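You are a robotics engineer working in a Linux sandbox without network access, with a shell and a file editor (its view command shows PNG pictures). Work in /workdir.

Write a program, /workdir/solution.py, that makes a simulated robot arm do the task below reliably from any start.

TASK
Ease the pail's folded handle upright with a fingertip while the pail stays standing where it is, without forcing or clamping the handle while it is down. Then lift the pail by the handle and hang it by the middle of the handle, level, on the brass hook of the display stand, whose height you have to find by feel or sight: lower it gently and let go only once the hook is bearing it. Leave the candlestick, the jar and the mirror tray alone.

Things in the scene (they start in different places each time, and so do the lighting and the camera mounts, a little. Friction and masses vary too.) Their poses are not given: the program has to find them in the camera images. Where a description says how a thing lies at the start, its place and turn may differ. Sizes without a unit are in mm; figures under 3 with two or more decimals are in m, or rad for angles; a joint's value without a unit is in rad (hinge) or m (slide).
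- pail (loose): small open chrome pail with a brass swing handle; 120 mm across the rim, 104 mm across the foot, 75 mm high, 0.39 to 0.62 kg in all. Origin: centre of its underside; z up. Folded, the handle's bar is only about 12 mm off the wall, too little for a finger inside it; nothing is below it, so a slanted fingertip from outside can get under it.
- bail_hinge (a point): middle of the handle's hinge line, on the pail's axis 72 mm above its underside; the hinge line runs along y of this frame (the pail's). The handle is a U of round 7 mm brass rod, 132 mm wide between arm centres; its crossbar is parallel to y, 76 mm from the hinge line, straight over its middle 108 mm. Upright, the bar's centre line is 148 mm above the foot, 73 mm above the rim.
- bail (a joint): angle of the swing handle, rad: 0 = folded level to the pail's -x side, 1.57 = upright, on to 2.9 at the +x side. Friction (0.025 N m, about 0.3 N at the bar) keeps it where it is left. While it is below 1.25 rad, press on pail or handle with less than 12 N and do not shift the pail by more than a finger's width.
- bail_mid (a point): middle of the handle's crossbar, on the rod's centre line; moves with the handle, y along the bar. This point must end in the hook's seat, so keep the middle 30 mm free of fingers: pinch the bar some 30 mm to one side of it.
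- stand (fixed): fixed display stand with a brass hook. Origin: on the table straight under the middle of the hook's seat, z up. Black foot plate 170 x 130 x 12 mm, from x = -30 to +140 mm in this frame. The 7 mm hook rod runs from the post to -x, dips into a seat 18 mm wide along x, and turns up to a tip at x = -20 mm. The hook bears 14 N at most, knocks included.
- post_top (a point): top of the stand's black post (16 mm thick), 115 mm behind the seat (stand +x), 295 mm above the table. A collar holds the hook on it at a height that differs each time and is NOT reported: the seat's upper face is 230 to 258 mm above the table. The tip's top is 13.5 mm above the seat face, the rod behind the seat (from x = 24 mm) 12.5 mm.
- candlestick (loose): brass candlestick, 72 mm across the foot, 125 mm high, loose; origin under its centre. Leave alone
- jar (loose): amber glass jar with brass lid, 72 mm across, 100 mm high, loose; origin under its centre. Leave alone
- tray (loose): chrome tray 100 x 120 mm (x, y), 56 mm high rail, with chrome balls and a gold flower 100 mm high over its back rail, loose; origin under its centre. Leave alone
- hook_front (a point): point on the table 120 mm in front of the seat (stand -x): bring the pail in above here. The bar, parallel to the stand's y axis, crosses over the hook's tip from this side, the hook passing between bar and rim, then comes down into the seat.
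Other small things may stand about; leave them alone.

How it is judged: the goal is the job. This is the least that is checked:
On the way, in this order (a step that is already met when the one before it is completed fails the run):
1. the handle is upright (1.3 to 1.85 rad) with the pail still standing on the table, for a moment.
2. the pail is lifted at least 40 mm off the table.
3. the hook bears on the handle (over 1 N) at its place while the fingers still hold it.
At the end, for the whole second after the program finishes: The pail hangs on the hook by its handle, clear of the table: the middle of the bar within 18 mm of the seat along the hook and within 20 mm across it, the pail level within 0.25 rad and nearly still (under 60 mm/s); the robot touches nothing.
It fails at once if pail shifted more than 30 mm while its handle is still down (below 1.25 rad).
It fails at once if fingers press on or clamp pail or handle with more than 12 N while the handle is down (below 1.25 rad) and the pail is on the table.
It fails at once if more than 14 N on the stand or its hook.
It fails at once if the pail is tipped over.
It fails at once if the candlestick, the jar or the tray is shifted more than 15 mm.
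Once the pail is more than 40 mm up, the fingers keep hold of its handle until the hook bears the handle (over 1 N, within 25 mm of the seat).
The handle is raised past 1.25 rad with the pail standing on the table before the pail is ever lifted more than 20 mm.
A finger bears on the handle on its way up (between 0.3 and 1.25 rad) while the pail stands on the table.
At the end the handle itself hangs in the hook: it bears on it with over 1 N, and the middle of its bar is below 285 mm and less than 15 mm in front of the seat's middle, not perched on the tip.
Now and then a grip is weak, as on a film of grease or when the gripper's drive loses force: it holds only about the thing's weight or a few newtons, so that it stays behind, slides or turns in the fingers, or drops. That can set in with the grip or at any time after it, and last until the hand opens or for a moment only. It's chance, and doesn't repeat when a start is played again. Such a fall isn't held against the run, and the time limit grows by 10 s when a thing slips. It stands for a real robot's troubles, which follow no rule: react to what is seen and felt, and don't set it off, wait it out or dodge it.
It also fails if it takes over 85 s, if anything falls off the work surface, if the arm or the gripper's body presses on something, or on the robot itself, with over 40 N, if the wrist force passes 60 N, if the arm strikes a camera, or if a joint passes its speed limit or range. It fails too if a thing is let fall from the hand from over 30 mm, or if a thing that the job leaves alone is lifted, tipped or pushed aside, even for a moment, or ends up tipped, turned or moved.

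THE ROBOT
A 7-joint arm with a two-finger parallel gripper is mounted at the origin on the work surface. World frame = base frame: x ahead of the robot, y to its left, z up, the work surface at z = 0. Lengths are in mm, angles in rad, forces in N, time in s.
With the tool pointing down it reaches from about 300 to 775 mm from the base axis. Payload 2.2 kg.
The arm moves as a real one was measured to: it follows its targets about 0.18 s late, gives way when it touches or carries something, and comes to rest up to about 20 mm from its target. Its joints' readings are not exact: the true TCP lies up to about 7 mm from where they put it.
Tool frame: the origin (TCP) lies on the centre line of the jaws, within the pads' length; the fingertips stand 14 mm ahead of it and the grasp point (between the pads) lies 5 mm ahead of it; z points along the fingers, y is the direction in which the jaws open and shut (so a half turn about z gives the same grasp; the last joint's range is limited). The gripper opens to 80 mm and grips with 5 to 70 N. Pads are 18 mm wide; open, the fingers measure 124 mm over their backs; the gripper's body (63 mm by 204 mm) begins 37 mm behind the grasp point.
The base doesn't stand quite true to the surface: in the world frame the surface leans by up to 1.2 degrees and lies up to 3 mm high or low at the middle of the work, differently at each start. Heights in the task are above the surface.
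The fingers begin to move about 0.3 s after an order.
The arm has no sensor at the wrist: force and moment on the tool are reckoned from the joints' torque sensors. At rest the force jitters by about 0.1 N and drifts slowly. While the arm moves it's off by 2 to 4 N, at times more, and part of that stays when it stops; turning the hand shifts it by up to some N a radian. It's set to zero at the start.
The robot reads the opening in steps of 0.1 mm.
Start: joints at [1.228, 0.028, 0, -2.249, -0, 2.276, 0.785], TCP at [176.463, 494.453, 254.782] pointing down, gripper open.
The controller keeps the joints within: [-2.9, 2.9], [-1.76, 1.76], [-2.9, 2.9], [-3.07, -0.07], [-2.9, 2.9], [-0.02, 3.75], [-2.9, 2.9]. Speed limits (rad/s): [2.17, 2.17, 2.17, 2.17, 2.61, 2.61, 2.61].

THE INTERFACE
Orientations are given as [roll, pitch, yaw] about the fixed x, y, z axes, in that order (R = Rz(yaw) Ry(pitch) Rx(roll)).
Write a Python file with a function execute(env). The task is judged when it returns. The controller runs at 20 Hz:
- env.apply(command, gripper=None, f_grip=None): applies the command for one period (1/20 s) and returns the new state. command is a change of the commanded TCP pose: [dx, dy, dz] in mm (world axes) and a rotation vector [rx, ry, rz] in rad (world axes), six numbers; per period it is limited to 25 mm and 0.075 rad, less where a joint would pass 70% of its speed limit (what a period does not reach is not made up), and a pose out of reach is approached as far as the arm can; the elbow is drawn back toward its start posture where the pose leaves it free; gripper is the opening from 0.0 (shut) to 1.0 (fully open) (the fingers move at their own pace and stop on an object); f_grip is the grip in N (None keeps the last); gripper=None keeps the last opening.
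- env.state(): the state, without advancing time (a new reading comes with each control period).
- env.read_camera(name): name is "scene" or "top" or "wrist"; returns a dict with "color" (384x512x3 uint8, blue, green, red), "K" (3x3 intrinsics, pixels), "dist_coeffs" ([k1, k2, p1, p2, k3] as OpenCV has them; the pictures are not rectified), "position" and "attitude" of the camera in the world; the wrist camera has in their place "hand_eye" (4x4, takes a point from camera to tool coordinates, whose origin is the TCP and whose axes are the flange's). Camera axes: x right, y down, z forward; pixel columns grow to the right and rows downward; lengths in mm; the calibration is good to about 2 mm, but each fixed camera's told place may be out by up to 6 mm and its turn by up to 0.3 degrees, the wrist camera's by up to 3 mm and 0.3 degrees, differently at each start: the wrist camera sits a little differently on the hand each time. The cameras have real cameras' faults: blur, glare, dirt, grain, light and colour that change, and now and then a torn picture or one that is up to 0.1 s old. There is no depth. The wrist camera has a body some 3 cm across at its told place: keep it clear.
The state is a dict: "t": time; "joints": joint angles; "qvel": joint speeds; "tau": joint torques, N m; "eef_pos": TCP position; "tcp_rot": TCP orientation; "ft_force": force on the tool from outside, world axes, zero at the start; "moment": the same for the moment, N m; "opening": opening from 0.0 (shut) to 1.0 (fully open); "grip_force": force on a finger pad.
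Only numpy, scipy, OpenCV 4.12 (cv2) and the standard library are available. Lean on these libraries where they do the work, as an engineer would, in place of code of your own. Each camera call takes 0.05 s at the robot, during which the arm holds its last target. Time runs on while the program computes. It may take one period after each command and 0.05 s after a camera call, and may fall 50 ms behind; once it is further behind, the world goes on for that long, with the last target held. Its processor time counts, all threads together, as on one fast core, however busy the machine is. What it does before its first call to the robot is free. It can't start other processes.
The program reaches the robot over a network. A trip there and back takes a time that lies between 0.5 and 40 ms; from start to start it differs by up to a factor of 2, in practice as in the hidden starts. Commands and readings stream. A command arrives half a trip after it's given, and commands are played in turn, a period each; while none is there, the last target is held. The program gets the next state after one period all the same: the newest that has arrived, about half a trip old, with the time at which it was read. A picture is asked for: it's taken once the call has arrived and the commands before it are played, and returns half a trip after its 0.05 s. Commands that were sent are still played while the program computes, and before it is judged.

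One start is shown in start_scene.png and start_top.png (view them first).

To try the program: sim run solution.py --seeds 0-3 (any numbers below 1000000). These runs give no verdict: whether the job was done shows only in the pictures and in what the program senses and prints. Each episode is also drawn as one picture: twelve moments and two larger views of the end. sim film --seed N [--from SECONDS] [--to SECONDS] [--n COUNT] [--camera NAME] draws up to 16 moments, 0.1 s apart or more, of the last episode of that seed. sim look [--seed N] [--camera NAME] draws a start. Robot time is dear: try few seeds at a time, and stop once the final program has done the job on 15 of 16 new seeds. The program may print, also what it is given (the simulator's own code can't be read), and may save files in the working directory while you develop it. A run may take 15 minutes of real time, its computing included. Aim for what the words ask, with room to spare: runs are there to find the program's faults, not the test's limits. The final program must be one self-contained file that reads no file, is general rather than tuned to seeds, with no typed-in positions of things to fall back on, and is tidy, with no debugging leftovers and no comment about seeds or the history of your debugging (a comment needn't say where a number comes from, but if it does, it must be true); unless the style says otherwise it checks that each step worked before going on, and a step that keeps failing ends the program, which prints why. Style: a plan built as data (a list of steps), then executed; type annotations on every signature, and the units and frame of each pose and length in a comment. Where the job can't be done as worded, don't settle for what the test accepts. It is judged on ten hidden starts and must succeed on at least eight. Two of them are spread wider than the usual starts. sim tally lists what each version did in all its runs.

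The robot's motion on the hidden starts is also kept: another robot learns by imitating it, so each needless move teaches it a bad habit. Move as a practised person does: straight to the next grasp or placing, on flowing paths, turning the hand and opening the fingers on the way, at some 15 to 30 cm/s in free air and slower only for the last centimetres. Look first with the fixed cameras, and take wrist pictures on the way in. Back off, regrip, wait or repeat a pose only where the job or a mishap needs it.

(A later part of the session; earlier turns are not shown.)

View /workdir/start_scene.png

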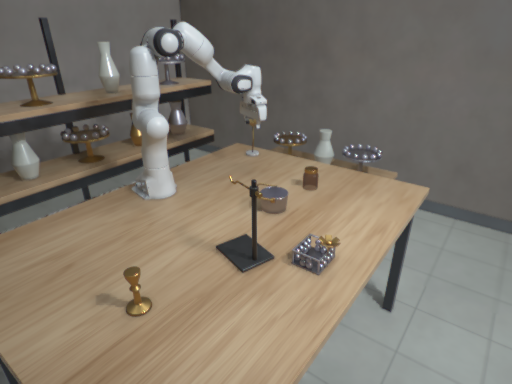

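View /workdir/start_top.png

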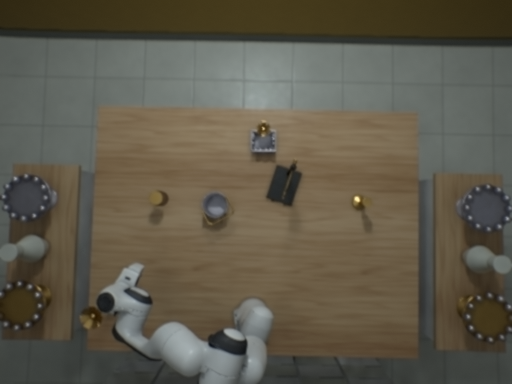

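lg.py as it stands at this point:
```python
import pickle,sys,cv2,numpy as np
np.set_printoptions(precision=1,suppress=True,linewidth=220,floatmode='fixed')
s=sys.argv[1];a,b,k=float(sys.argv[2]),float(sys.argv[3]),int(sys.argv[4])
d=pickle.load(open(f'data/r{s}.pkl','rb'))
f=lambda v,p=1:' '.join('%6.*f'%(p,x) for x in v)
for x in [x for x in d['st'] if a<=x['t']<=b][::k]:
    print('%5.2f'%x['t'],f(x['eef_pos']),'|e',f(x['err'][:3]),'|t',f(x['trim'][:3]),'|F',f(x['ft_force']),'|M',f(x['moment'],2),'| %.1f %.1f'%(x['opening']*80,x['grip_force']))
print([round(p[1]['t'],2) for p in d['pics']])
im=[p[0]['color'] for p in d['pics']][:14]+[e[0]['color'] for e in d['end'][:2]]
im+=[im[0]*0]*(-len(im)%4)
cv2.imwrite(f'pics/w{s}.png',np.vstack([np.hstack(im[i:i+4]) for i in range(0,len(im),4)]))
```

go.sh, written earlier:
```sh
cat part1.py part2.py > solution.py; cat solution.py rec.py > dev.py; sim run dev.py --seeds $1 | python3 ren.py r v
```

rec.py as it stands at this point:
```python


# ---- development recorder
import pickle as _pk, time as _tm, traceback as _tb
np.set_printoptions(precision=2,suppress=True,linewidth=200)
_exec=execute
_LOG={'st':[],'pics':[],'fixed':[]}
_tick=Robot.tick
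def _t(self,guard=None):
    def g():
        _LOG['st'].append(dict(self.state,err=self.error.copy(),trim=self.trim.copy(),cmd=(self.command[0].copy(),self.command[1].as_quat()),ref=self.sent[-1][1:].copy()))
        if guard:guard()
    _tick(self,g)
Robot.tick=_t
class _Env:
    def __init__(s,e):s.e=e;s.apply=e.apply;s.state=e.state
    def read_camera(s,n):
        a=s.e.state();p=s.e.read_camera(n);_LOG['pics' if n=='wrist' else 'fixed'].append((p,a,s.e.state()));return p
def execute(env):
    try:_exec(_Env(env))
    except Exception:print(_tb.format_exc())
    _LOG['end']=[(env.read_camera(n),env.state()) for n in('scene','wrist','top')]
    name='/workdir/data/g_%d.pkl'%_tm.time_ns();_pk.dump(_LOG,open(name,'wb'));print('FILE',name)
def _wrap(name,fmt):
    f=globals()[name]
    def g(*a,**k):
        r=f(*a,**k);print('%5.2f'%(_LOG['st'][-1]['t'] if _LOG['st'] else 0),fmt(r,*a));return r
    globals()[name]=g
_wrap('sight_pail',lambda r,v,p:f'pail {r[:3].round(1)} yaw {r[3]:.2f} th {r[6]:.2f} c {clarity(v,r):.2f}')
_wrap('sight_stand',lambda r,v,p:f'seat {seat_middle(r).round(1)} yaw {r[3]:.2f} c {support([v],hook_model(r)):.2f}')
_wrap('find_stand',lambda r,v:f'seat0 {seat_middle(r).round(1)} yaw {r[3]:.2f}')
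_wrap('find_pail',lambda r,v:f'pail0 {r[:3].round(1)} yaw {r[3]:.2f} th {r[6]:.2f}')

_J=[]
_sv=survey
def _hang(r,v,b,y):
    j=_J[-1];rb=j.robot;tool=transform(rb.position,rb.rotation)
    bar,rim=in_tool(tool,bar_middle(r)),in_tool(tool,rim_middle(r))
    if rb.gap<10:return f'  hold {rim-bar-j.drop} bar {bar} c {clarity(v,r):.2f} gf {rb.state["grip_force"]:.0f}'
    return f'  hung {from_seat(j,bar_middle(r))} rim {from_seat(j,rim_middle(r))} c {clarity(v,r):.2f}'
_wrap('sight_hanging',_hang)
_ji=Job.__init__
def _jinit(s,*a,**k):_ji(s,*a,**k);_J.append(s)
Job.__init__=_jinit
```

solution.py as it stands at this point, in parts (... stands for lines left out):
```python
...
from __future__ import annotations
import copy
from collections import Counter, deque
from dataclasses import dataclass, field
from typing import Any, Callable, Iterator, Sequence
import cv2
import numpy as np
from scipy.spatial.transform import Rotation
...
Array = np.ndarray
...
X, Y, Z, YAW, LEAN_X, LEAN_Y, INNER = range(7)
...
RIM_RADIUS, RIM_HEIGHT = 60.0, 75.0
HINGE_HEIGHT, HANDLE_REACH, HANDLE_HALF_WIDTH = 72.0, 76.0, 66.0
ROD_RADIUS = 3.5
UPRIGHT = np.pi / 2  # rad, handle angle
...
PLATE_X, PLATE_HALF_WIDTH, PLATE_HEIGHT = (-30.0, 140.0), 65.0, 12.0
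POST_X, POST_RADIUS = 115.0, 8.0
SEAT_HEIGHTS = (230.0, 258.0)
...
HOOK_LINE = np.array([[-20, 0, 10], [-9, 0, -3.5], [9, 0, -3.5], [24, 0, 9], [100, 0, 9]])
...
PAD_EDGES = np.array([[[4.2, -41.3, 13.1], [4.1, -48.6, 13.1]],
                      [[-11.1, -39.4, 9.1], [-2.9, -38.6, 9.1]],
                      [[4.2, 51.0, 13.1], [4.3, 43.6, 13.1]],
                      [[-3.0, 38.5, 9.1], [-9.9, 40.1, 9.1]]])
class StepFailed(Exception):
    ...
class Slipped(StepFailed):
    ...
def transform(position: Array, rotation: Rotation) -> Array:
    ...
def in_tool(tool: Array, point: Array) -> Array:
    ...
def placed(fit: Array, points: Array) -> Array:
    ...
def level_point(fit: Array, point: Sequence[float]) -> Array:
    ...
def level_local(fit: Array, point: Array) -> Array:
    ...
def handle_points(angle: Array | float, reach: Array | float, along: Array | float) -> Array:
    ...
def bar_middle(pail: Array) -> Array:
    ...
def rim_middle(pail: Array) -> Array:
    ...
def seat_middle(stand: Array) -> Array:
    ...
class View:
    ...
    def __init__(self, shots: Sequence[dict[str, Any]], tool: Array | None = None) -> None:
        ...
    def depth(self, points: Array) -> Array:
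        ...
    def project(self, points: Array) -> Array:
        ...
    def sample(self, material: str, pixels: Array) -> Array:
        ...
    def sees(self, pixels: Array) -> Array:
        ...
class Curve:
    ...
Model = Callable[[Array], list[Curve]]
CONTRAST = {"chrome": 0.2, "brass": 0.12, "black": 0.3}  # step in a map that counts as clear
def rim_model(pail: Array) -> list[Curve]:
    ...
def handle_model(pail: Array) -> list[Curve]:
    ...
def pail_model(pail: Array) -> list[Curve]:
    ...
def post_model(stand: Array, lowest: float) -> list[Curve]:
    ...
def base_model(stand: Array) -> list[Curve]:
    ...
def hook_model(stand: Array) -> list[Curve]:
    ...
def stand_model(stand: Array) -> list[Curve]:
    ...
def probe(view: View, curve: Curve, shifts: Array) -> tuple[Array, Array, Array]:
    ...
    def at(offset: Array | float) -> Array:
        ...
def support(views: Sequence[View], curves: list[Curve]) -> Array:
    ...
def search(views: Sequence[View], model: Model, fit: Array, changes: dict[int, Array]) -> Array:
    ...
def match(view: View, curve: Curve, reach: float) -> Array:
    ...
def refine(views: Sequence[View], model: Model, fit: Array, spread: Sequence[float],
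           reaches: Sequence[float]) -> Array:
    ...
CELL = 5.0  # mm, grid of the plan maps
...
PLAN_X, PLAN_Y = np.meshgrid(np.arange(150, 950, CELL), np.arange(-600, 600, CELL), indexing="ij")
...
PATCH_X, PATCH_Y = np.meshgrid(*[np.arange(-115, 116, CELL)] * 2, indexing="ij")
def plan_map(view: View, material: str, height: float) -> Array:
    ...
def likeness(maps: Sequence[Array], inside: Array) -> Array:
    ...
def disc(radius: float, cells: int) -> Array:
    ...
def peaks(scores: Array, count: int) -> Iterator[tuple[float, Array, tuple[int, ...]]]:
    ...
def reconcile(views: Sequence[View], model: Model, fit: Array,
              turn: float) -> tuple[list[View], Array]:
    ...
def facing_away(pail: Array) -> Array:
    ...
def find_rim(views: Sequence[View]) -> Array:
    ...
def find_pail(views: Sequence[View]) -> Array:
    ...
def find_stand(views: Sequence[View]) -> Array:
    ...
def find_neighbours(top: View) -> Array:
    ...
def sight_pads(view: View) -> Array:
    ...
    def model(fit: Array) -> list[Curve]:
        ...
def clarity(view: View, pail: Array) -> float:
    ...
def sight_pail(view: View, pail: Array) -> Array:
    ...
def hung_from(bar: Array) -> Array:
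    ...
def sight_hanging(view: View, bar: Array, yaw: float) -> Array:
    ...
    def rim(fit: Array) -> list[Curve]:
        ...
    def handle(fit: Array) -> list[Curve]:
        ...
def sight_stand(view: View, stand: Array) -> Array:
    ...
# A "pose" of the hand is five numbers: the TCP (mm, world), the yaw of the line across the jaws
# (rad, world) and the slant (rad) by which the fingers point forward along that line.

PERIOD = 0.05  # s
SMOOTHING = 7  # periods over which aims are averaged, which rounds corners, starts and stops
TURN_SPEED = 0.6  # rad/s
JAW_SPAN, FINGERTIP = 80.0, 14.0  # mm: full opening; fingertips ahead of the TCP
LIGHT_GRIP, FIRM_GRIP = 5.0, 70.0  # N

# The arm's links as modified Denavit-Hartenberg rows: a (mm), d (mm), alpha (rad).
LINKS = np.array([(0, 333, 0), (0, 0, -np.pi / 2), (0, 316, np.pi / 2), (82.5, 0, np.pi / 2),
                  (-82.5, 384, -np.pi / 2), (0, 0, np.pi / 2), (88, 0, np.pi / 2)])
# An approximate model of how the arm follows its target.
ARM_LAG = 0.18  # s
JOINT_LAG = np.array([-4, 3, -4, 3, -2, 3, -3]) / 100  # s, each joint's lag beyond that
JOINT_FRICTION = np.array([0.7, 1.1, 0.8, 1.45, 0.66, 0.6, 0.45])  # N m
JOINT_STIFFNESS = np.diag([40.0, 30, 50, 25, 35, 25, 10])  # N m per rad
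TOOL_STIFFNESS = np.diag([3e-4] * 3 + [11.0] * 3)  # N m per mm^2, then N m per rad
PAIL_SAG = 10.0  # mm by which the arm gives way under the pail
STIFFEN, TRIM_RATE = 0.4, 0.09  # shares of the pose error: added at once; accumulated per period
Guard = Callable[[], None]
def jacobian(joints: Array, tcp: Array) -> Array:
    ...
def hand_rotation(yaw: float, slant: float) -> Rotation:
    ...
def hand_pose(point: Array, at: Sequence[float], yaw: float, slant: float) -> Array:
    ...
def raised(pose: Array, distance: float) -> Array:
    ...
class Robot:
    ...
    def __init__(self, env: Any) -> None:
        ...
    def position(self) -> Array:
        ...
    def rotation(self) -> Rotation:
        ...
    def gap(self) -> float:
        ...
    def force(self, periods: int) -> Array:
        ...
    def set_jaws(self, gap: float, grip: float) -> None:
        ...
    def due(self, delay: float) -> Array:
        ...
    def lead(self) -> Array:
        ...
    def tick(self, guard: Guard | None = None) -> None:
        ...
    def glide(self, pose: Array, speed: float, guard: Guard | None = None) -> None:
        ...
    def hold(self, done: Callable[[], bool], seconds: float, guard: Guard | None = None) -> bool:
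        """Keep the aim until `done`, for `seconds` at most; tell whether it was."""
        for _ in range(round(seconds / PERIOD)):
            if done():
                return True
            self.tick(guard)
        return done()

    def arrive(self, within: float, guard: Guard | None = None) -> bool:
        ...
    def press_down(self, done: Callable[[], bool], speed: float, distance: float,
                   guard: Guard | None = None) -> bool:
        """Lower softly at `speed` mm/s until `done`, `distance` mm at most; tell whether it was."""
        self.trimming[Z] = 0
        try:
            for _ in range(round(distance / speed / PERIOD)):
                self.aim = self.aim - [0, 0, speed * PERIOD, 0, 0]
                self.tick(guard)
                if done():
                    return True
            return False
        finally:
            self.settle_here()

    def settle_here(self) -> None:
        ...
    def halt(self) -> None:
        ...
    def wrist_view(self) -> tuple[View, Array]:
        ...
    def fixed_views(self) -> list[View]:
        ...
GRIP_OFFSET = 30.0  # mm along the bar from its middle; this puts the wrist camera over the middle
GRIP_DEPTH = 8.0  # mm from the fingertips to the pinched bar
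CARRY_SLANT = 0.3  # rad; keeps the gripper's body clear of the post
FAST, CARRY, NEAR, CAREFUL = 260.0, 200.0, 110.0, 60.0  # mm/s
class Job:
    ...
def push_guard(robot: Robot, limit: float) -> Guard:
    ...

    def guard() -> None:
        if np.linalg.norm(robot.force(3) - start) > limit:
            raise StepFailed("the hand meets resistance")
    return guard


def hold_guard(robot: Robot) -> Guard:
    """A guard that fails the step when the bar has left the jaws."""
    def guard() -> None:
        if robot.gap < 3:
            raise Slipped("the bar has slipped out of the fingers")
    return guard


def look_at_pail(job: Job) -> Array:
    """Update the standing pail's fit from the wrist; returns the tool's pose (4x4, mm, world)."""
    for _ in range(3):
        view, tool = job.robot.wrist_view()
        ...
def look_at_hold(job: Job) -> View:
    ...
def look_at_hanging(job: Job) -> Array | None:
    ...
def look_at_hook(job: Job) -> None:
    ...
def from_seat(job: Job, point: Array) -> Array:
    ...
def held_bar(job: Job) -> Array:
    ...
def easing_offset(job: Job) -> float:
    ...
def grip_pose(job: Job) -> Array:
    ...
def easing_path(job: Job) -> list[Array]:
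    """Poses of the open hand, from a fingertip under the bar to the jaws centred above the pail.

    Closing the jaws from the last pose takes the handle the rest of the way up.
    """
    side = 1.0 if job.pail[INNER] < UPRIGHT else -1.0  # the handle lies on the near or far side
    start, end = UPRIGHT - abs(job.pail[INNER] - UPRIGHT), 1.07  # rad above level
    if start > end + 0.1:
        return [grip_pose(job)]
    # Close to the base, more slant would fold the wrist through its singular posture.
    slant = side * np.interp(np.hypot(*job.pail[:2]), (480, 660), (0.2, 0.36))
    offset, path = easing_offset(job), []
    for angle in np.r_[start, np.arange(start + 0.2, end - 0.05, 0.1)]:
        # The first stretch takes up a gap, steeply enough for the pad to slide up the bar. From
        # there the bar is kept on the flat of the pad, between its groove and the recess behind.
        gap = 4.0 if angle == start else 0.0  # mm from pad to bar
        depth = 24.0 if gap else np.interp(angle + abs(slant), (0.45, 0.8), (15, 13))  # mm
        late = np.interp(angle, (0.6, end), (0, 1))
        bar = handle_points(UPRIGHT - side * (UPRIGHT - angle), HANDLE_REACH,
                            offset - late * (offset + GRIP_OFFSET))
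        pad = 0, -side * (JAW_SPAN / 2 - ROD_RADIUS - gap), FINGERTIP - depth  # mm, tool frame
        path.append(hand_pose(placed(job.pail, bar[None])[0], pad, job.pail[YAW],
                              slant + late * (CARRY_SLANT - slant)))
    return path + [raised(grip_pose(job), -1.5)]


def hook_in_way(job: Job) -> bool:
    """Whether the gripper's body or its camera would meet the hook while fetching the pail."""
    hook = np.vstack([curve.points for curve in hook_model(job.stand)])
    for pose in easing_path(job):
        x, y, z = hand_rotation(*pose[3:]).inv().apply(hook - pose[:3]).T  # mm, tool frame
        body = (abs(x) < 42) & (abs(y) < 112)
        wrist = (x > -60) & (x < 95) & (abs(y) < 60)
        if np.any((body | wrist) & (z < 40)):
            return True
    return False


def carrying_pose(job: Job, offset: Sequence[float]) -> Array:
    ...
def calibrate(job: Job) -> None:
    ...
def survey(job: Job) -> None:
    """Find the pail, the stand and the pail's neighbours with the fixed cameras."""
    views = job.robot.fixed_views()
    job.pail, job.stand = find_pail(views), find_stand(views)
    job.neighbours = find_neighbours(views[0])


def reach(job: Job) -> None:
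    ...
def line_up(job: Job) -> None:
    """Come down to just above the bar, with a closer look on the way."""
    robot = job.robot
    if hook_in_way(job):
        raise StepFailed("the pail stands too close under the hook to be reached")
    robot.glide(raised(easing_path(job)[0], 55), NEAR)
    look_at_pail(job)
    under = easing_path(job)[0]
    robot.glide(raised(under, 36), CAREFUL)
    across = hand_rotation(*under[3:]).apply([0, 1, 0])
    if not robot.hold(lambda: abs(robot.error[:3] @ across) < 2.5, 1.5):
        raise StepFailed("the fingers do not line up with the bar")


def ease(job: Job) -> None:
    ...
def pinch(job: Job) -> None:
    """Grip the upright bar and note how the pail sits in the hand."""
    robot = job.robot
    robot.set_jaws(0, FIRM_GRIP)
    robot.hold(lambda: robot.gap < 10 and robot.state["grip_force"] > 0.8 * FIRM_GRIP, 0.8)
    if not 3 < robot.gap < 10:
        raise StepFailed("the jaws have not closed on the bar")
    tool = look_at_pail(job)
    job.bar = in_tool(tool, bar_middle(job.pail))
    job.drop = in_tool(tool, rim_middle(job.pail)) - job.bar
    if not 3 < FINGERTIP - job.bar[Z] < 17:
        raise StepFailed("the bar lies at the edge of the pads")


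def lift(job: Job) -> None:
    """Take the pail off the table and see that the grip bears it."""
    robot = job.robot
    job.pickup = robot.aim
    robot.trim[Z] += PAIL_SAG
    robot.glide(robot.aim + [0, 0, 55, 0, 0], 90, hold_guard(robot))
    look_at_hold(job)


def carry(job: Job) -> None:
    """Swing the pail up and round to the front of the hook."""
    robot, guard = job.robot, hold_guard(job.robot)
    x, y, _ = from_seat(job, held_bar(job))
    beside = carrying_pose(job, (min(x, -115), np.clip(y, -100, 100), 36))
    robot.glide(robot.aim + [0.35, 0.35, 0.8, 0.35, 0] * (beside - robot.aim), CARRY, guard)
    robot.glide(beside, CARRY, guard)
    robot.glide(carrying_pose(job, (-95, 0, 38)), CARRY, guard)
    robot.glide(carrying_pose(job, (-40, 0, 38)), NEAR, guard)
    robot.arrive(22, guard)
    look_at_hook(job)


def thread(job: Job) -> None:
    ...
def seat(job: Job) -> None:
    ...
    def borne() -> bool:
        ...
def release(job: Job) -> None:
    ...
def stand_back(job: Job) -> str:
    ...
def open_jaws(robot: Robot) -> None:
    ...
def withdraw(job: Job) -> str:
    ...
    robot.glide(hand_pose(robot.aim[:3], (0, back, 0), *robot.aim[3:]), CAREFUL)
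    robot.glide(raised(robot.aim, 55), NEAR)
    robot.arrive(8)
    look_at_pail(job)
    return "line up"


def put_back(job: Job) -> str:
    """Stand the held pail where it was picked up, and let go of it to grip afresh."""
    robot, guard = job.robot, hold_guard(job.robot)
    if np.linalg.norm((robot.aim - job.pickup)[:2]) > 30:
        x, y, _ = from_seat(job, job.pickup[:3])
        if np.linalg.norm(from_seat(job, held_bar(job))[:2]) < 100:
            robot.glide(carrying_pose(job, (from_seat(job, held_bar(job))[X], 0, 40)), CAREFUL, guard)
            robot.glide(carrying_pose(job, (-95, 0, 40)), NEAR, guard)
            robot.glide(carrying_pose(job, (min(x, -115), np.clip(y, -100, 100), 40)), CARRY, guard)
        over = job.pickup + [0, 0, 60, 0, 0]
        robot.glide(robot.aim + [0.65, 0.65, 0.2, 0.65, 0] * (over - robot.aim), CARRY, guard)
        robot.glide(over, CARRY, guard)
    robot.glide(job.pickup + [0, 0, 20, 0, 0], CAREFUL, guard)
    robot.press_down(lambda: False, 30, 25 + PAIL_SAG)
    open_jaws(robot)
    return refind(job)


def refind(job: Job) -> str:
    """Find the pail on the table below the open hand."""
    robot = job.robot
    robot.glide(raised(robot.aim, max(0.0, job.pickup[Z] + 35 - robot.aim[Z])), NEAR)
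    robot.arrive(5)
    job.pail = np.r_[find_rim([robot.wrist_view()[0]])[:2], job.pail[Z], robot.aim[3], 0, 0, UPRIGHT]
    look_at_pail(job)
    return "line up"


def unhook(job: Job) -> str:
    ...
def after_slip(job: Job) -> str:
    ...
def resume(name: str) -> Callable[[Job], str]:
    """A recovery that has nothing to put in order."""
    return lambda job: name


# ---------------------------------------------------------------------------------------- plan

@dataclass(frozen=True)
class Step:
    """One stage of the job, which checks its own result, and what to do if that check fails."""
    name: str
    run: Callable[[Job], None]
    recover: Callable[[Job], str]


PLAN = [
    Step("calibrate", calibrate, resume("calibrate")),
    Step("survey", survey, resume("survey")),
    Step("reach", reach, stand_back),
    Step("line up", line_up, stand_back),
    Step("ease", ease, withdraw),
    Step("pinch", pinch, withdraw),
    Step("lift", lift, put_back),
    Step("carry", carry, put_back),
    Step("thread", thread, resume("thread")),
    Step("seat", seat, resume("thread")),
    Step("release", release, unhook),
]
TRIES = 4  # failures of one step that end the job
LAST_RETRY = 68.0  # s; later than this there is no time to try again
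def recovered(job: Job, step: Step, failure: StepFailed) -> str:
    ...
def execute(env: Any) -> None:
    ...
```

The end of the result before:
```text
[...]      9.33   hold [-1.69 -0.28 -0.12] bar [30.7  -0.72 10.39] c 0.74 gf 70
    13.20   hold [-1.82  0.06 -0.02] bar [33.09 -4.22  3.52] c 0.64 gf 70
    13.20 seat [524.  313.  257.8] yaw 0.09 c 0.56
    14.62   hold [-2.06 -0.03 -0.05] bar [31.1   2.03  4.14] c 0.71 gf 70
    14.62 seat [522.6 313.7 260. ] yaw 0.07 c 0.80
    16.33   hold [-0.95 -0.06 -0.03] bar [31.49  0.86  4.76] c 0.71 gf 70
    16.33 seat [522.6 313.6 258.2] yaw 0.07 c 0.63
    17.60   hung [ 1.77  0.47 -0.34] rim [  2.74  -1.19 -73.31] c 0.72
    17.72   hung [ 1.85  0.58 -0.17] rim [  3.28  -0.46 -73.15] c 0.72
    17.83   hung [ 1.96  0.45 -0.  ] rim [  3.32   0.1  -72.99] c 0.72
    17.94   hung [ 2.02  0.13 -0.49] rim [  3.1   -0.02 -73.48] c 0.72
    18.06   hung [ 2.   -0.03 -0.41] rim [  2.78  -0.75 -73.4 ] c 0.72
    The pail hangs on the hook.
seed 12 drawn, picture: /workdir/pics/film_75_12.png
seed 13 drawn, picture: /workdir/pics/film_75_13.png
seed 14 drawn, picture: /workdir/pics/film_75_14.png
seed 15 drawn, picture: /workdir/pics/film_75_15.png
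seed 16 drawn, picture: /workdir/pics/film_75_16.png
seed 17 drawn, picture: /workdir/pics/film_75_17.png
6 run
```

```bash
cd /workdir && python3 lg.py 8 5.6 7.9 1; sim film --seed 8 --camera scene --from 5.7 --to 7.95 --n 16
```

View /workdir/pics/w8.png

```text
 5.60  513.5 -187.4   76.9 |e   -0.6   -0.2    2.9 |t    0.4   -0.8    3.4 |F    3.0    1.1   -2.5 |M   0.02   0.30   0.21 | 80.0 0.0
 5.65  514.0 -187.0   76.0 |e   -0.9   -0.5    3.4 |t    0.3   -0.8    3.7 |F    3.1    0.4   -1.1 |M  -0.11   0.33   0.22 | 80.0 0.0
 5.70  514.3 -186.6   75.7 |e   -1.0   -0.9    3.8 |t    0.2   -0.9    4.1 |F    2.9    0.5   -2.5 |M   0.09   0.31   0.25 | 80.0 0.0
 5.75  514.5 -186.7   76.3 |e   -1.1   -0.8    3.9 |t    0.1   -1.0    4.4 |F    2.5   -0.6   -2.6 |M  -0.04   0.38   0.24 | 80.0 0.0
 5.80  515.1 -186.8   78.0 |e   -1.5   -0.7    3.3 |t   -0.0   -1.0    4.7 |F    3.4    0.5   -2.2 |M  -0.03   0.32   0.26 | 80.0 0.0
 5.85  515.5 -186.6   80.6 |e   -1.7   -0.7    2.1 |t   -0.2   -1.1    4.9 |F    3.3   -0.9   -1.7 |M  -0.08   0.32   0.29 | 80.0 0.0
 5.90  515.8 -186.2   83.8 |e   -1.8   -1.1    0.6 |t   -0.3   -1.2    5.0 |F    2.6    0.5   -0.7 |M  -0.12   0.35   0.19 | 80.0 0.0
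 5.95  516.0 -185.7   87.4 |e   -1.7   -1.5   -0.9 |t   -0.5   -1.3    4.9 |F    3.9   -0.3    1.1 |M  -0.39   0.46   0.32 | 80.0 0.4
 6.00  515.9 -185.1   90.8 |e   -1.3   -2.0   -2.2 |t   -0.6   -1.5    4.7 |F    1.3   -2.1   -1.0 |M  -0.20   0.42   0.16 | 80.0 0.2
 6.05  515.8 -184.6   94.0 |e   -0.8   -2.4   -3.1 |t   -0.7   -1.7    4.4 |F    1.7   -2.7   -2.1 |M  -0.09   0.40   0.24 | 80.0 0.2
 6.10  515.5 -184.2   96.8 |e   -0.3   -2.7   -3.6 |t   -0.7   -1.9    4.1 |F    3.5   -1.1   -0.7 |M  -0.15   0.39   0.37 | 80.0 0.2
 6.15  515.4 -184.1   99.2 |e    0.2   -2.7   -3.7 |t   -0.7   -2.2    3.8 |F    3.3   -1.8   -2.4 |M  -0.02   0.37   0.36 | 80.0 0.2
 6.20  515.5 -184.2  101.2 |e    0.5   -2.4   -3.5 |t   -0.6   -2.4    3.4 |F    3.2   -0.1   -2.7 |M   0.05   0.39   0.32 | 80.0 0.2
 6.25  515.8 -184.5  103.0 |e    0.6   -2.0   -2.9 |t   -0.6   -2.6    3.2 |F    3.5   -0.3   -1.7 |M  -0.05   0.40   0.34 | 80.0 0.2
 6.30  516.1 -184.9  104.5 |e    0.8   -1.5   -2.0 |t   -0.5   -2.7    3.0 |F    2.7    1.4   -0.5 |M  -0.13   0.44   0.21 | 80.0 0.2
 6.35  516.3 -185.2  105.9 |e    1.0   -1.1   -1.0 |t   -0.4   -2.8    2.9 |F    2.4    2.2   -1.2 |M  -0.07   0.44   0.17 | 80.0 0.2
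 6.40  516.7 -185.4  107.4 |e    1.3   -0.7   -0.0 |t   -0.3   -2.9    2.9 |F    2.7    0.2   -1.9 |M  -0.07   0.42   0.25 | 80.0 0.2
 6.45  517.2 -185.5  109.2 |e    1.4   -0.4    0.7 |t   -0.2   -2.9    3.0 |F    4.1    0.7   -2.7 |M   0.00   0.39   0.38 | 80.0 0.3
 6.50  518.1 -185.5  111.2 |e    1.3   -0.2    1.2 |t   -0.1   -2.9    3.1 |F    3.1   -1.3   -2.3 |M  -0.07   0.45   0.35 | 80.0 0.4
 6.55  519.4 -185.5  113.7 |e    0.9    0.1    1.2 |t    0.0   -2.9    3.2 |F    1.9   -1.5   -1.3 |M  -0.16   0.50   0.27 | 80.0 0.4
 6.60  521.1 -185.4  116.4 |e    0.1    0.3    1.0 |t    0.0   -2.9    3.3 |F    1.7   -1.2   -3.4 |M   0.01   0.43   0.22 | 80.0 0.4
 6.65  522.9 -185.4  119.3 |e   -0.7    0.6    0.5 |t   -0.0   -2.9    3.3 |F    1.3   -0.1   -2.4 |M  -0.04   0.44   0.16 | 80.0 0.3
 6.70  524.8 -185.3  122.3 |e   -1.5    0.8   -0.1 |t   -0.2   -2.8    3.3 |F    2.4    0.5   -2.4 |M  -0.02   0.41   0.21 | 80.0 0.3
 6.75  526.6 -185.2  125.1 |e   -2.1    1.0   -0.7 |t   -0.4   -2.7    3.3 |F    3.4    0.0   -1.6 |M  -0.08   0.40   0.31 | 80.0 0.3
 6.80  528.1 -184.9  127.8 |e   -2.4    1.1   -1.1 |t   -0.6   -2.6    3.2 |F    3.2   -0.2   -2.5 |M   0.01   0.36   0.29 | 80.0 0.2
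 6.85  529.4 -184.6  130.2 |e   -2.3    1.2   -1.3 |t   -0.8   -2.5    3.0 |F    3.4    0.4   -2.7 |M   0.04   0.35   0.29 | 80.0 0.2
 6.90  530.6 -184.2  132.4 |e   -2.1    1.2   -1.4 |t   -1.0   -2.4    2.9 |F    4.9    1.2   -2.0 |M  -0.03   0.33   0.39 | 80.0 0.2
 6.95  531.7 -183.8  134.4 |e   -1.8    1.2   -1.3 |t   -1.1   -2.3    2.8 |F    3.5    0.9   -2.5 |M  -0.02   0.34   0.27 | 80.0 0.2
 7.00  532.9 -183.4  136.2 |e   -1.4    1.2   -1.1 |t   -1.3   -2.2    2.7 |F    1.9    0.7   -1.1 |M  -0.15   0.43   0.15 | 80.0 0.2
 7.05  534.1 -183.0  137.9 |e   -1.1    1.3   -0.8 |t   -1.4   -2.0    2.6 |F    1.6    1.9   -2.6 |M  -0.02   0.44   0.12 | 80.0 0.4
 7.10  535.4 -182.6  139.5 |e   -0.7    1.4   -0.6 |t   -1.4   -1.9    2.6 |F    1.6    1.3   -1.4 |M  -0.10   0.48   0.16 | 80.0 0.3
 7.15  536.7 -182.2  141.2 |e   -0.3    1.5   -0.4 |t   -1.4   -1.8    2.5 |F    1.7   -0.8   -1.5 |M  -0.15   0.49   0.21 | 80.0 0.4
 7.20  538.3 -181.7  142.9 |e   -0.1    1.5   -0.3 |t   -1.5   -1.6    2.5 |F    1.7   -1.2   -1.8 |M  -0.12   0.48   0.23 | 80.0 0.4
 7.25  540.0 -181.2  144.6 |e   -0.0    1.5   -0.3 |t   -1.5   -1.5    2.5 |F    2.7   -0.9   -2.7 |M  -0.04   0.44   0.30 | 80.0 0.4
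 7.30  541.9 -180.5  146.2 |e   -0.0    1.4   -0.2 |t   -1.5   -1.4    2.5 |F    1.0   -0.5   -2.7 |M  -0.03   0.47   0.14 | 80.0 0.4
 7.35  544.0 -179.9  147.9 |e   -0.2    1.2   -0.2 |t   -1.5   -1.3    2.4 |F    1.0   -1.9    0.4 |M  -0.31   0.55   0.18 | 80.0 0.4
 7.40  546.2 -179.1  149.5 |e   -0.3    1.1   -0.2 |t   -1.5   -1.2    2.4 |F    1.1   -2.3    1.2 |M  -0.38   0.57   0.19 | 80.0 0.3
 7.45  548.2 -178.3  151.0 |e   -0.5    0.8   -0.3 |t   -1.6   -1.1    2.4 |F    3.2   -0.3   -0.8 |M  -0.18   0.45   0.28 | 80.0 0.3
 7.50  550.1 -177.6  152.5 |e   -0.7    0.5   -0.4 |t   -1.6   -1.1    2.4 |F    3.1   -0.4    0.8 |M  -0.31   0.50   0.29 | 80.0 0.3
 7.55  551.7 -176.9  153.7 |e   -0.9    0.3   -0.5 |t   -1.7   -1.0    2.3 |F    1.7   -0.2    0.2 |M  -0.27   0.49   0.16 | 80.0 0.3
 7.60  553.0 -176.3  154.6 |e   -1.1    0.0   -0.6 |t   -1.8   -1.0    2.2 |F    2.7    0.8    0.5 |M  -0.23   0.50   0.22 | 78.9 0.3
 7.65  553.9 -175.8  155.3 |e   -1.1   -0.2   -0.7 |t   -1.9   -1.1    2.2 |F    2.6    1.5    0.2 |M  -0.17   0.48   0.20 | 75.3 0.3
 7.77  554.5 -175.1  155.6 |e   -0.9   -0.7   -0.4 |t   -2.0   -1.1    2.2 |F    1.2    1.6   -0.6 |M  -0.10   0.53   0.13 | 64.4 0.3
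 7.82  554.5 -175.1  155.6 |e   -0.9   -0.7   -0.3 |t   -2.1   -1.2    2.1 |F    1.7    0.9    0.0 |M  -0.16   0.53   0.18 | 59.5 0.2
 7.87  554.5 -175.1  155.5 |e   -0.8   -0.6   -0.3 |t   -2.1   -1.2    2.1 |F    1.8    0.9    0.1 |M  -0.14   0.50   0.19 | 54.6 0.2
[0.0, 3.77, 4.23, 7.65, 8.22, 8.38, 9.04, 11.31, 12.57, 14.09, 15.35, 15.47, 15.58, 15.7, 15.82]
picture: /workdir/pics/part_2_8.png
```

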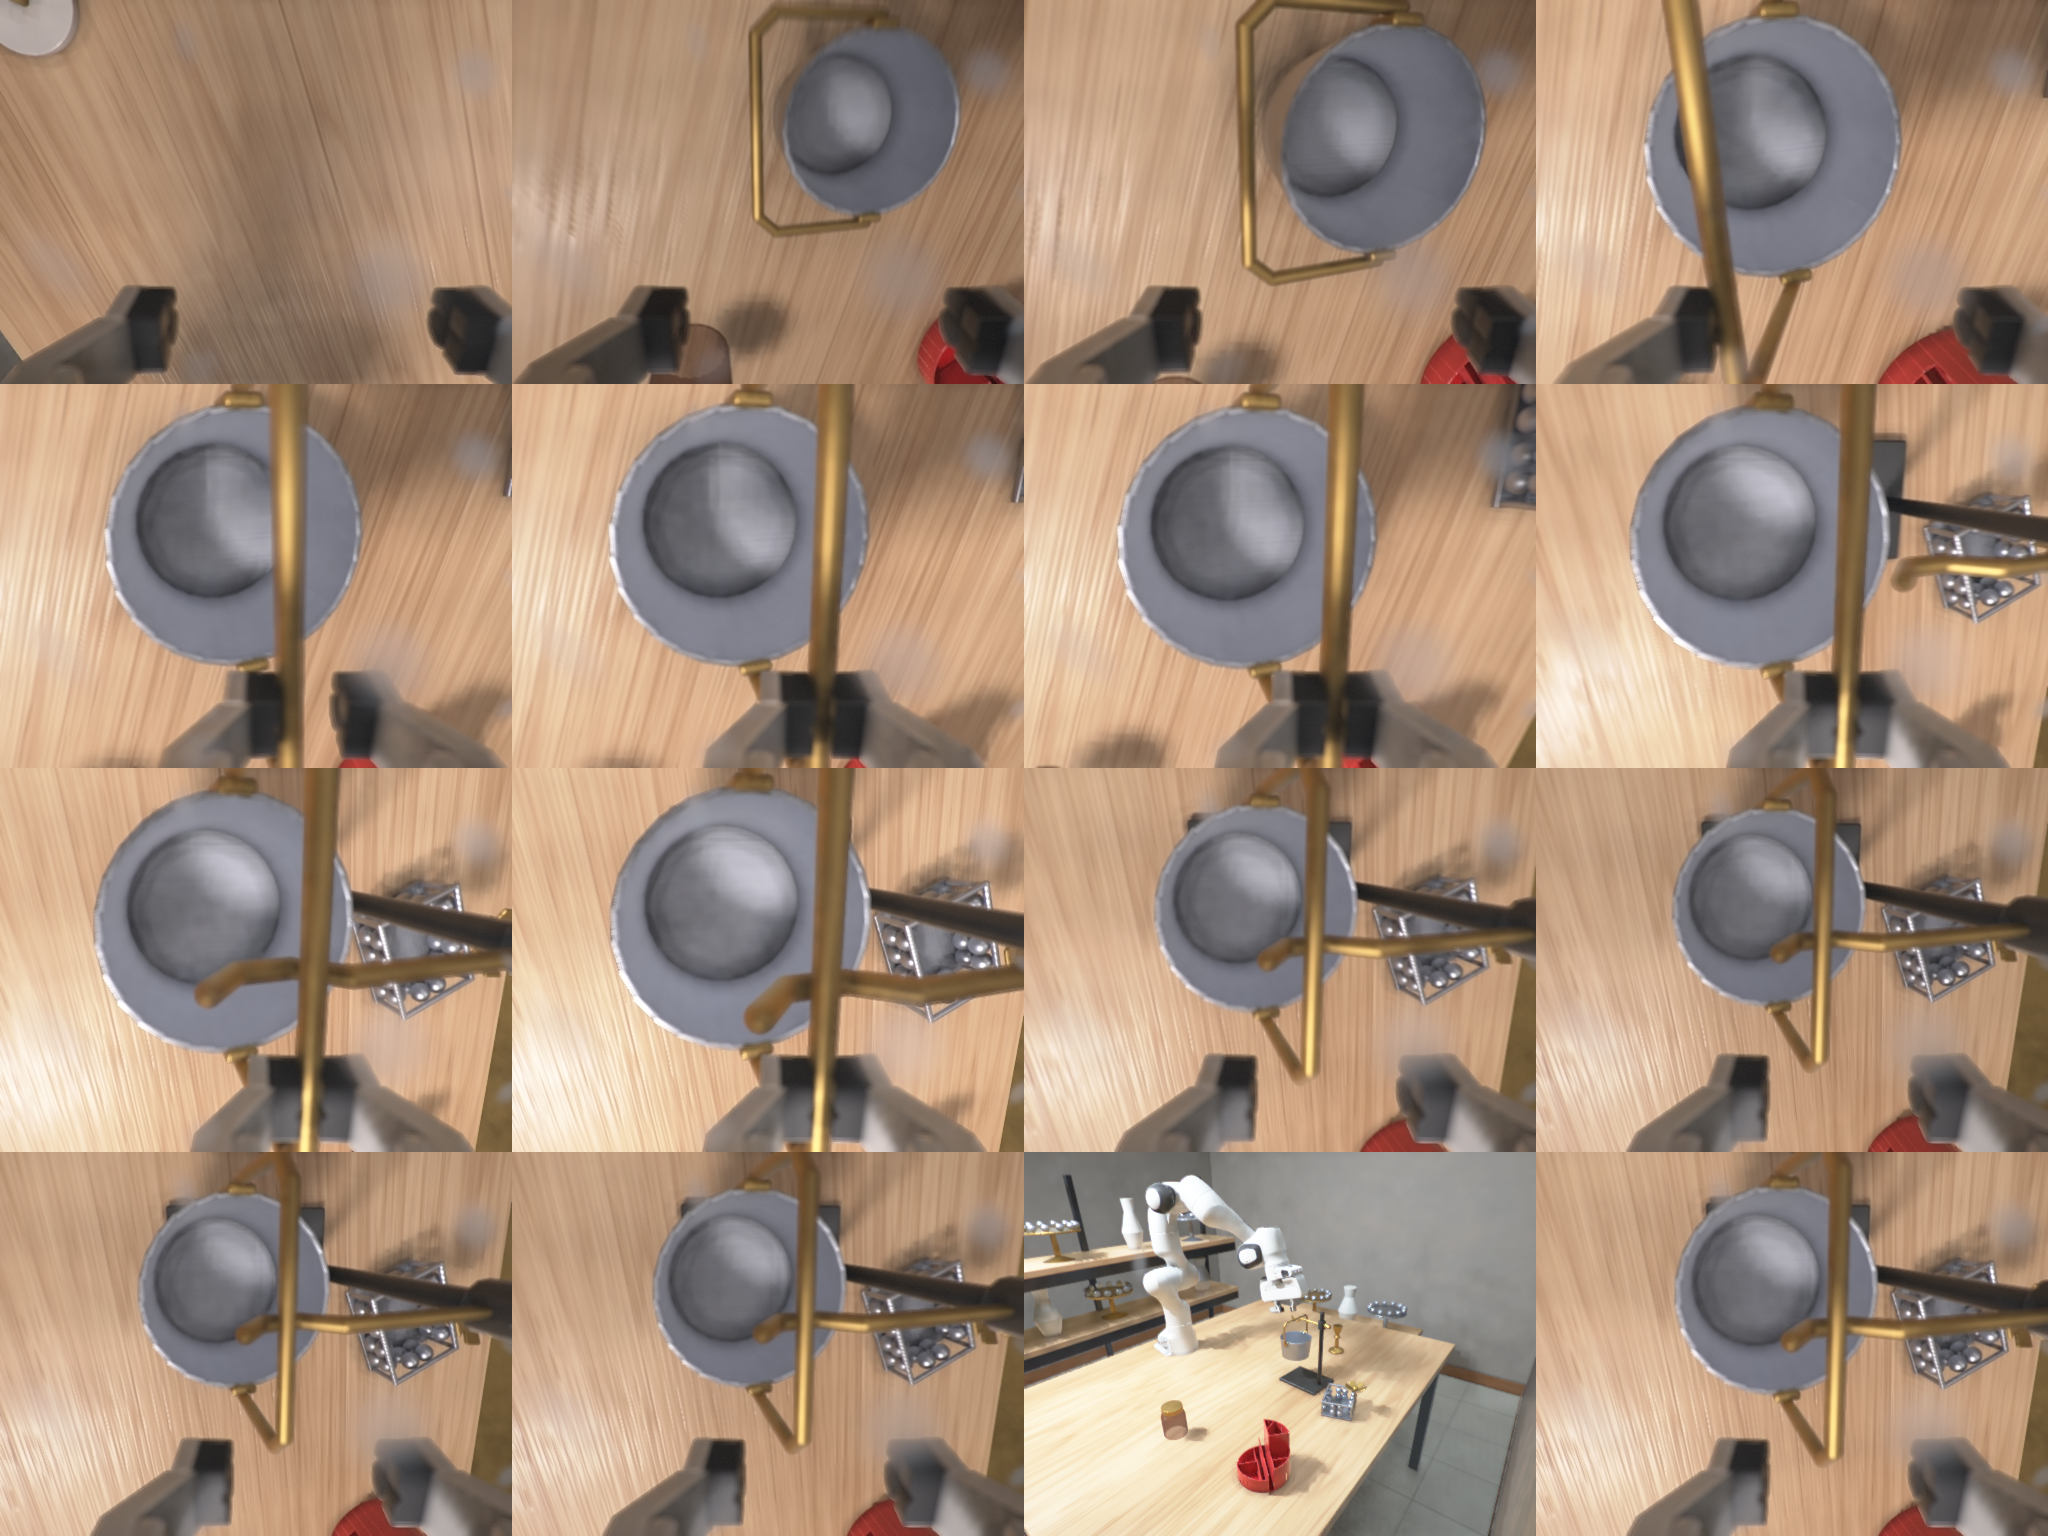

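```bash
cd /workdir && python3 - <<'E'
q=open('part2.py').read()
q=q.replace('''        # The first stretch takes up a gap, steeply enough for the pad to slide up the bar. From
        # there the bar is kept on the flat of the pad, between its groove and the recess behind.
        gap = 4.0 if angle == start else 0.0  # mm from pad to bar
        depth = 24.0 if gap else np.interp(angle + abs(slant), (0.45, 0.8), (15, 13))  # mm
''','''        # The first stretch takes up a gap. The pad keeps sliding up past the bar, so that friction
        # helps to raise the handle and does not shove the pail.
        gap = 4.0 if angle == start else 0.0  # mm from pad to bar
        depth = 25.0 if gap else np.interp(angle, (0.25, end), (17, 8.5))  # mm from fingertip to bar
''')
q=q.replace("return path + [raised(grip_pose(job), -1.5)]","return path + [raised(grip_pose(job), 1.5)]")
open('part2.py','w').write(q)
r=open('rec.py').read()
r=r.replace("return f'  hold {rim-bar-j.drop} bar {bar} c","return f'  hold {rim-bar-j.drop} c")
open('rec.py','w').write(r)
E
sh go.sh 8,16,18-21 | grep -v "hung\|drawn"
```

```text
seed 8: ran (17.42 s, 0.11 s of it while the program computed)
  peaks (forces smoothed over 0.04 s; joint_speed as a share of its limit): {'wrist_N': 5.25, 'joint_speed': 0.5}
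  printed:
     0.00 pail0 [ 549.  -146.6   -0.2] yaw 0.27 th 0.08
     0.00 seat0 [580.   96.5 240.6] yaw -0.08
     3.77 pail [ 543.7 -149.2    1.2] yaw 0.27 th 0.05 c 0.86
     4.23 pail [ 544.2 -148.4    2.8] yaw 0.27 th 0.04 c 0.85
     7.65 pail [ 547.3 -147.1    2.9] yaw 0.31 th 1.09 c 0.79
     8.22 pail [ 547.7 -146.7    2.7] yaw 0.31 th 1.49 c 0.78
     8.38 pail [ 547.7 -146.6    2.8] yaw 0.31 th 1.58 c 0.74
     9.04   hold [-0.64 -0.14 -0.05] c 0.74 gf 70
    11.31   hold [-0.55  0.35  0.11] c 0.65 gf 70
    11.31 seat [577.9 100.  242.1] yaw -0.07 c 0.60
    12.57   hold [-1.16  0.08  0.02] c 0.69 gf 70
    12.57 seat [573.9 101.5 243.8] yaw -0.08 c 0.80
    14.09   hold [0.35 0.26 0.08] c 0.70 gf 70
    14.09 seat [573.5 102.2 244.5] yaw -0.07 c 0.66
    The pail hangs on the hook.
seed 16: ran (16.82 s, 0.1 s of it while the program computed)
  peaks (forces smoothed over 0.04 s; joint_speed as a share of its limit): {'wrist_N': 5.39, 'joint_speed': 0.29}
  printed:
     0.00 pail0 [489.5 229.7  -0. ] yaw -0.00 th 0.05
     0.00 seat0 [ 566.9 -171.2  247.5] yaw 0.21
     2.25 pail [495.2 228.8   3.9] yaw 0.13 th 0.13 c 0.82
     2.66 pail [493.3 230.3   4.3] yaw 0.13 th 0.11 c 0.80
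     6.22 pail [496.3 230.5   4.5] yaw 0.18 th 1.07 c 0.75
     6.73 pail [496.7 230.3   4.5] yaw 0.19 th 1.42 c 0.73
     6.95 pail [496.2 230.4   4.8] yaw 0.19 th 1.56 c 0.72
     7.62   hold [-1.14 -0.04 -0.02] c 0.73 gf 70
    10.57   hold [-0.61 -0.26 -0.08] c 0.61 gf 70
    10.57 seat [ 573.7 -175.2  249. ] yaw 0.22 c 0.46
    11.98   hold [-0.32 -0.03 -0.01] c 0.70 gf 70
    11.98 seat [ 567.8 -175.   253.3] yaw 0.22 c 0.82
    13.50   hold [0.86 0.18 0.05] c 0.69 gf 70
    13.50 seat [ 568.2 -174.6  254. ] yaw 0.22 c 0.69
    The pail hangs on the hook.
seed 18: ran (16.37 s, 0.09 s of it while the program computed)
  peaks (forces smoothed over 0.04 s; joint_speed as a share of its limit): {'wrist_N': 4.65, 'joint_speed': 0.31}
  printed:
     0.00 pail0 [531.1 138.3  -0.1] yaw -0.34 th 0.13
     0.00 seat0 [ 536.9 -162.3  254.6] yaw 0.04
     2.55 pail [531.4 133.1   4.4] yaw -0.31 th 0.15 c 0.63
     3.02 pail [530.4 136.1   5.3] yaw -0.31 th 0.13 c 0.70
     6.47 pail [532.  136.1   4.6] yaw -0.31 th 1.14 c 0.70
     6.99 pail [532.6 136.    4.4] yaw -0.30 th 1.47 c 0.68
     7.21 pail [532.7 136.1   4.5] yaw -0.30 th 1.59 c 0.47
     7.87   hold [-0.78 -0.59 -0.16] c 0.55 gf 70
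    10.38   hold [-1.36 -0.59 -0.15] c 0.55 gf 70
    10.38 seat [ 532.5 -167.7  254.9] yaw 0.04 c 0.40
    11.60   hold [-1.77 -0.53 -0.13] c 0.53 gf 70
    11.60 seat [ 530.  -168.9  253.3] yaw 0.06 c 0.58
    13.06   hold [-0.28 -0.88 -0.25] c 0.53 gf 70
    13.06 seat [ 530.8 -168.3  254. ] yaw 0.06 c 0.38
    The pail hangs on the hook.
seed 19: ran (17.22 s, 0.09 s of it while the program computed)
  peaks (forces smoothed over 0.04 s; joint_speed as a share of its limit): {'wrist_N': 5.6, 'joint_speed': 0.32}
  printed:
     0.00 pail0 [669.9 203.3  -0. ] yaw -0.43 th 0.05
     0.00 seat0 [561.5 -88.5 251.1] yaw 0.04
     2.65 pail [677.8 193.7   8.1] yaw -0.41 th 0.09 c 0.82
     3.12 pail [677.4 195.2   8.8] yaw -0.41 th 0.06 c 0.84
     6.78 pail [679.2 192.9   7.9] yaw -0.41 th 1.11 c 0.77
     7.34 pail [678.8 192.6   8.2] yaw -0.41 th 1.47 c 0.75
     7.51 pail [678.6 192.5   8.1] yaw -0.41 th 1.55 c 0.74
     8.18   hold [-1.83  0.6   0.13] c 0.72 gf 70
    10.99   hold [-0.64  0.8   0.21] c 0.64 gf 70
    10.99 seat [559.8 -98.5 255.4] yaw 0.04 c 0.52
    12.26   hold [-0.01  1.1   0.28] c 0.71 gf 70
    12.26 seat [562.1 -98.3 255.5] yaw 0.03 c 0.78
    13.88   hold [ 1.35  0.01 -0.01] c 0.67 gf 70
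    13.88 seat [562.4 -98.1 255.1] yaw 0.03 c 0.60
    The pail hangs on the hook.
seed 20: ran (16.53 s, 0.15 s of it while the program computed)
  peaks (forces smoothed over 0.04 s; joint_speed as a share of its limit): {'wrist_N': 4.82, 'joint_speed': 0.32}
  printed:
     0.00 pail0 [490.9 139.7  -0.1] yaw -0.18 th 0.12
     0.00 seat0 [ 515.2 -115.   248. ] yaw 0.30
     2.50 pail [493.2 141.5  -0.5] yaw -0.12 th 0.18 c 0.85
     2.97 pail [491.9 143.3  -0.3] yaw -0.12 th 0.18 c 0.89
     6.38 pail [493.7 143.1   0.7] yaw -0.08 th 1.08 c 0.80
     6.94 pail [495.1 142.3   0.4] yaw -0.04 th 1.45 c 0.80
     7.11 pail [495.8 142.1   0.6] yaw -0.06 th 1.54 c 0.77
     7.78   hold [-0.41 -1.94 -0.53] c 0.78 gf 70
    10.29   hold [-0.03 -2.75 -0.76] c 0.71 gf 70
    10.29 seat [ 519.  -113.3  246.3] yaw 0.29 c 0.48
    11.70   hold [-0.24 -2.48 -0.68] c 0.77 gf 70
    11.70 seat [ 514.2 -114.3  248.1] yaw 0.29 c 0.84
    13.17   hold [1.12 0.05 0.01] c 0.73 gf 70
    13.17 seat [ 514.  -113.3  250.2] yaw 0.29 c 0.65
    The pail hangs on the hook.
seed 21: ran (19.65 s, 0.08 s of it while the program computed)
  peaks (forces smoothed over 0.04 s; joint_speed as a share of its limit): {'wrist_N': 4.42, 'joint_speed': 0.33}
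  printed:
     0.00 pail0 [ 584.7 -271.1    0.2] yaw -0.34 th 0.24
     0.00 seat0 [518.9 316.2 245.1] yaw -0.24
     4.03 pail [ 589.6 -280.9    6.1] yaw -0.31 th 0.20 c 0.81
     4.49 pail [ 590.4 -279.8    7.9] yaw -0.31 th 0.18 c 0.87
     7.70 pail [ 590.5 -280.6    8. ] yaw -0.30 th 1.11 c 0.79
     8.22 pail [ 590.3 -280.9    7.8] yaw -0.29 th 1.45 c 0.77
     8.43 pail [ 590.4 -280.7    8.2] yaw -0.30 th 1.56 c 0.73
     9.10   hold [-1.   -0.81 -0.28] c 0.72 gf 70
    13.21   hold [-0.24 -0.96 -0.31] c 0.63 gf 70
    13.21 seat [526.2 301.2 247.5] yaw -0.22 c 0.49
    14.72   hold [ 0.07 -1.04 -0.33] c 0.69 gf 70
    14.72 seat [523.4 302.3 247.4] yaw -0.22 c 0.85
    16.33   hold [ 1.32 -0.62 -0.18] c 0.71 gf 70
    16.33 seat [523.2 302.2 246.9] yaw -0.22 c 0.70
    The pail hangs on the hook.
6 run
```

```bash
cd /workdir && python3 - <<'E'
q=open('part2.py').read()
def rep(a,b):
    global q
    assert q.count(a)==1,a
    q=q.replace(a,b)
rep('''def hold_guard(robot: Robot) -> Guard:
    """A guard that fails the step when the bar has left the jaws."""
    def guard() -> None:
        if robot.gap < 3:
            raise Slipped("the bar has slipped out of the fingers")
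    return guard
''','''def hold_guard(robot: Robot, least: float = 0.0) -> Guard:
    """A guard that fails the step when the bar leaves the jaws or the grip is under `least` N."""
    def guard() -> None:
        if robot.gap < 3:
            raise Slipped("the bar has slipped out of the fingers")
        if robot.state["grip_force"] < least:
            raise Slipped("the grip has gone weak")
    return guard
''')
rep("LIGHT_GRIP, FIRM_GRIP = 5.0, 70.0  # N","LIGHT_GRIP, SAFE_GRIP, FIRM_GRIP = 5.0, 20.0, 70.0  # N")
rep('''        raise StepFailed("the jaws have not closed on the bar")
''','''        raise StepFailed("the jaws have not closed on the bar")
    if robot.state["grip_force"] < SAFE_GRIP:
        raise StepFailed("the grip is too weak to lift with")
''')
rep("90, hold_guard(robot))","90, hold_guard(robot, SAFE_GRIP))")
rep('''front of the hook."""
    robot, guard = job.robot, hold_guard(job.robot)''','''front of the hook."""
    robot, guard = job.robot, hold_guard(job.robot, SAFE_GRIP)''')
rep('''def hook_in_way(job: Job) -> bool:
    """Whether the gripper's body or its camera would meet the hook while fetching the pail."""''','''def check_room(job: Job) -> None:
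    """Fail if the gripper's body or its camera would meet the hook while fetching the pail."""''')
rep('''            return True
    return False


def carrying''','''            raise StepFailed("the pail stands too close under the hook to be reached")


def carrying''')
rep('''    if hook_in_way(job):
        raise StepFailed("the pail stands too close under the hook to be reached")
''','''    check_room(job)
''')
rep('''    job.neighbours = find_neighbours(views[0])
''','''    job.neighbours = find_neighbours(views[0])
    check_room(job)
''')
rep('''def put_back(job''','''def regrip(job: Job) -> str:
    """Open the jaws, to close them afresh if the handle still stands between them."""
    open_jaws(job.robot)
    look_at_pail(job)
    return "ease" if abs(job.pail[INNER] - UPRIGHT) < 0.3 else withdraw(job)


def put_back(job''')
rep('Step("pinch", pinch, withdraw)','Step("pinch", pinch, regrip)')
rep("job.pickup[Z] + 35 - robot.aim[Z]","job.pickup[Z] + 50 - robot.aim[Z]")
open('part2.py','w').write(q)
E
cat part1.py part2.py > solution.py
cat > room.py <<'E'
import pickle,numpy as np
from solution import *
np.set_printoptions(precision=0,suppress=True)
d=pickle.load(open('data/s0.pkl','rb'));print(type(d),d.keys() if isinstance(d,dict) else len(d))
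E
python3 room.py; sed -n 1,200p tv.py | tail -25
```

```text
<class 'dict'> dict_keys(['state', 'scene', 'top', 'wrist'])
np.set_printoptions(precision=2,suppress=True,linewidth=200,floatmode='fixed')
def draw(v,col,curves,k=1):
    im=cv2.resize(col,None,fx=k,fy=k,interpolation=cv2.INTER_CUBIC)
    for c in curves:
        for u in v.project(c.points): cv2.circle(im,tuple(int(np.clip(x,-99,9999)) for x in (u+.5)*k),1,(0,255,0) if c.material!='brass' else (255,0,255),-1)
    return im
def tool(s): return transform(s['eef_pos'],Rotation.from_euler('xyz',s['tcp_rot']))
if __name__=='__main__':
  for s in range(48):
    d=pickle.load(open(f'data/s{s}.pkl','rb'));t0=time.process_time()
    vs=[View(d[n]) for n in('top','scene')]
    p=find_pail(vs);st=find_stand(vs);nb=find_neighbours(vs[0]);t=time.process_time()-t0
    loc=np.array([level_local(p,np.r_[n,0])[:2] for n in nb]);
    print(s,p[[0,1,3,6]],st[[0,1,3,6]],'%.2f'%t,len(nb),nb.astype(int).tolist(),loc[np.hypot(*loc.T)<220].astype(int).tolist())
  rows=[]
  for s in (0,1,20):
    d=pickle.load(open(f'data/e{s}.pkl','rb'));vs=[View(d[n]) for n in('top','scene')];p=find_pail(vs);st=find_stand(vs);print(p,st,seat_middle(st));r=[]
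    for i in (1,2,3,5,6,7):
        t0=time.process_time();sh,S=d['pics'][i];v=View([sh],tool(S))
        if i<4:q=sight_pail(v,p);c=pail_model(q);x=bar_middle(q)
        else:q=sight_stand(v,st);c=stand_model(q);x=seat_middle(q)
        print(i,q[:4],q[4:6]*57,'%.2f'%q[6],x,'%.2f %.3f'%(support([v],c),time.process_time()-t0))
        if i in(2,5,7):r.append(draw(v,sh['color'],c,1.25))
    rows.append(np.hstack(r))
  cv2.imwrite('pics/z.png',np.vstack(rows))
```

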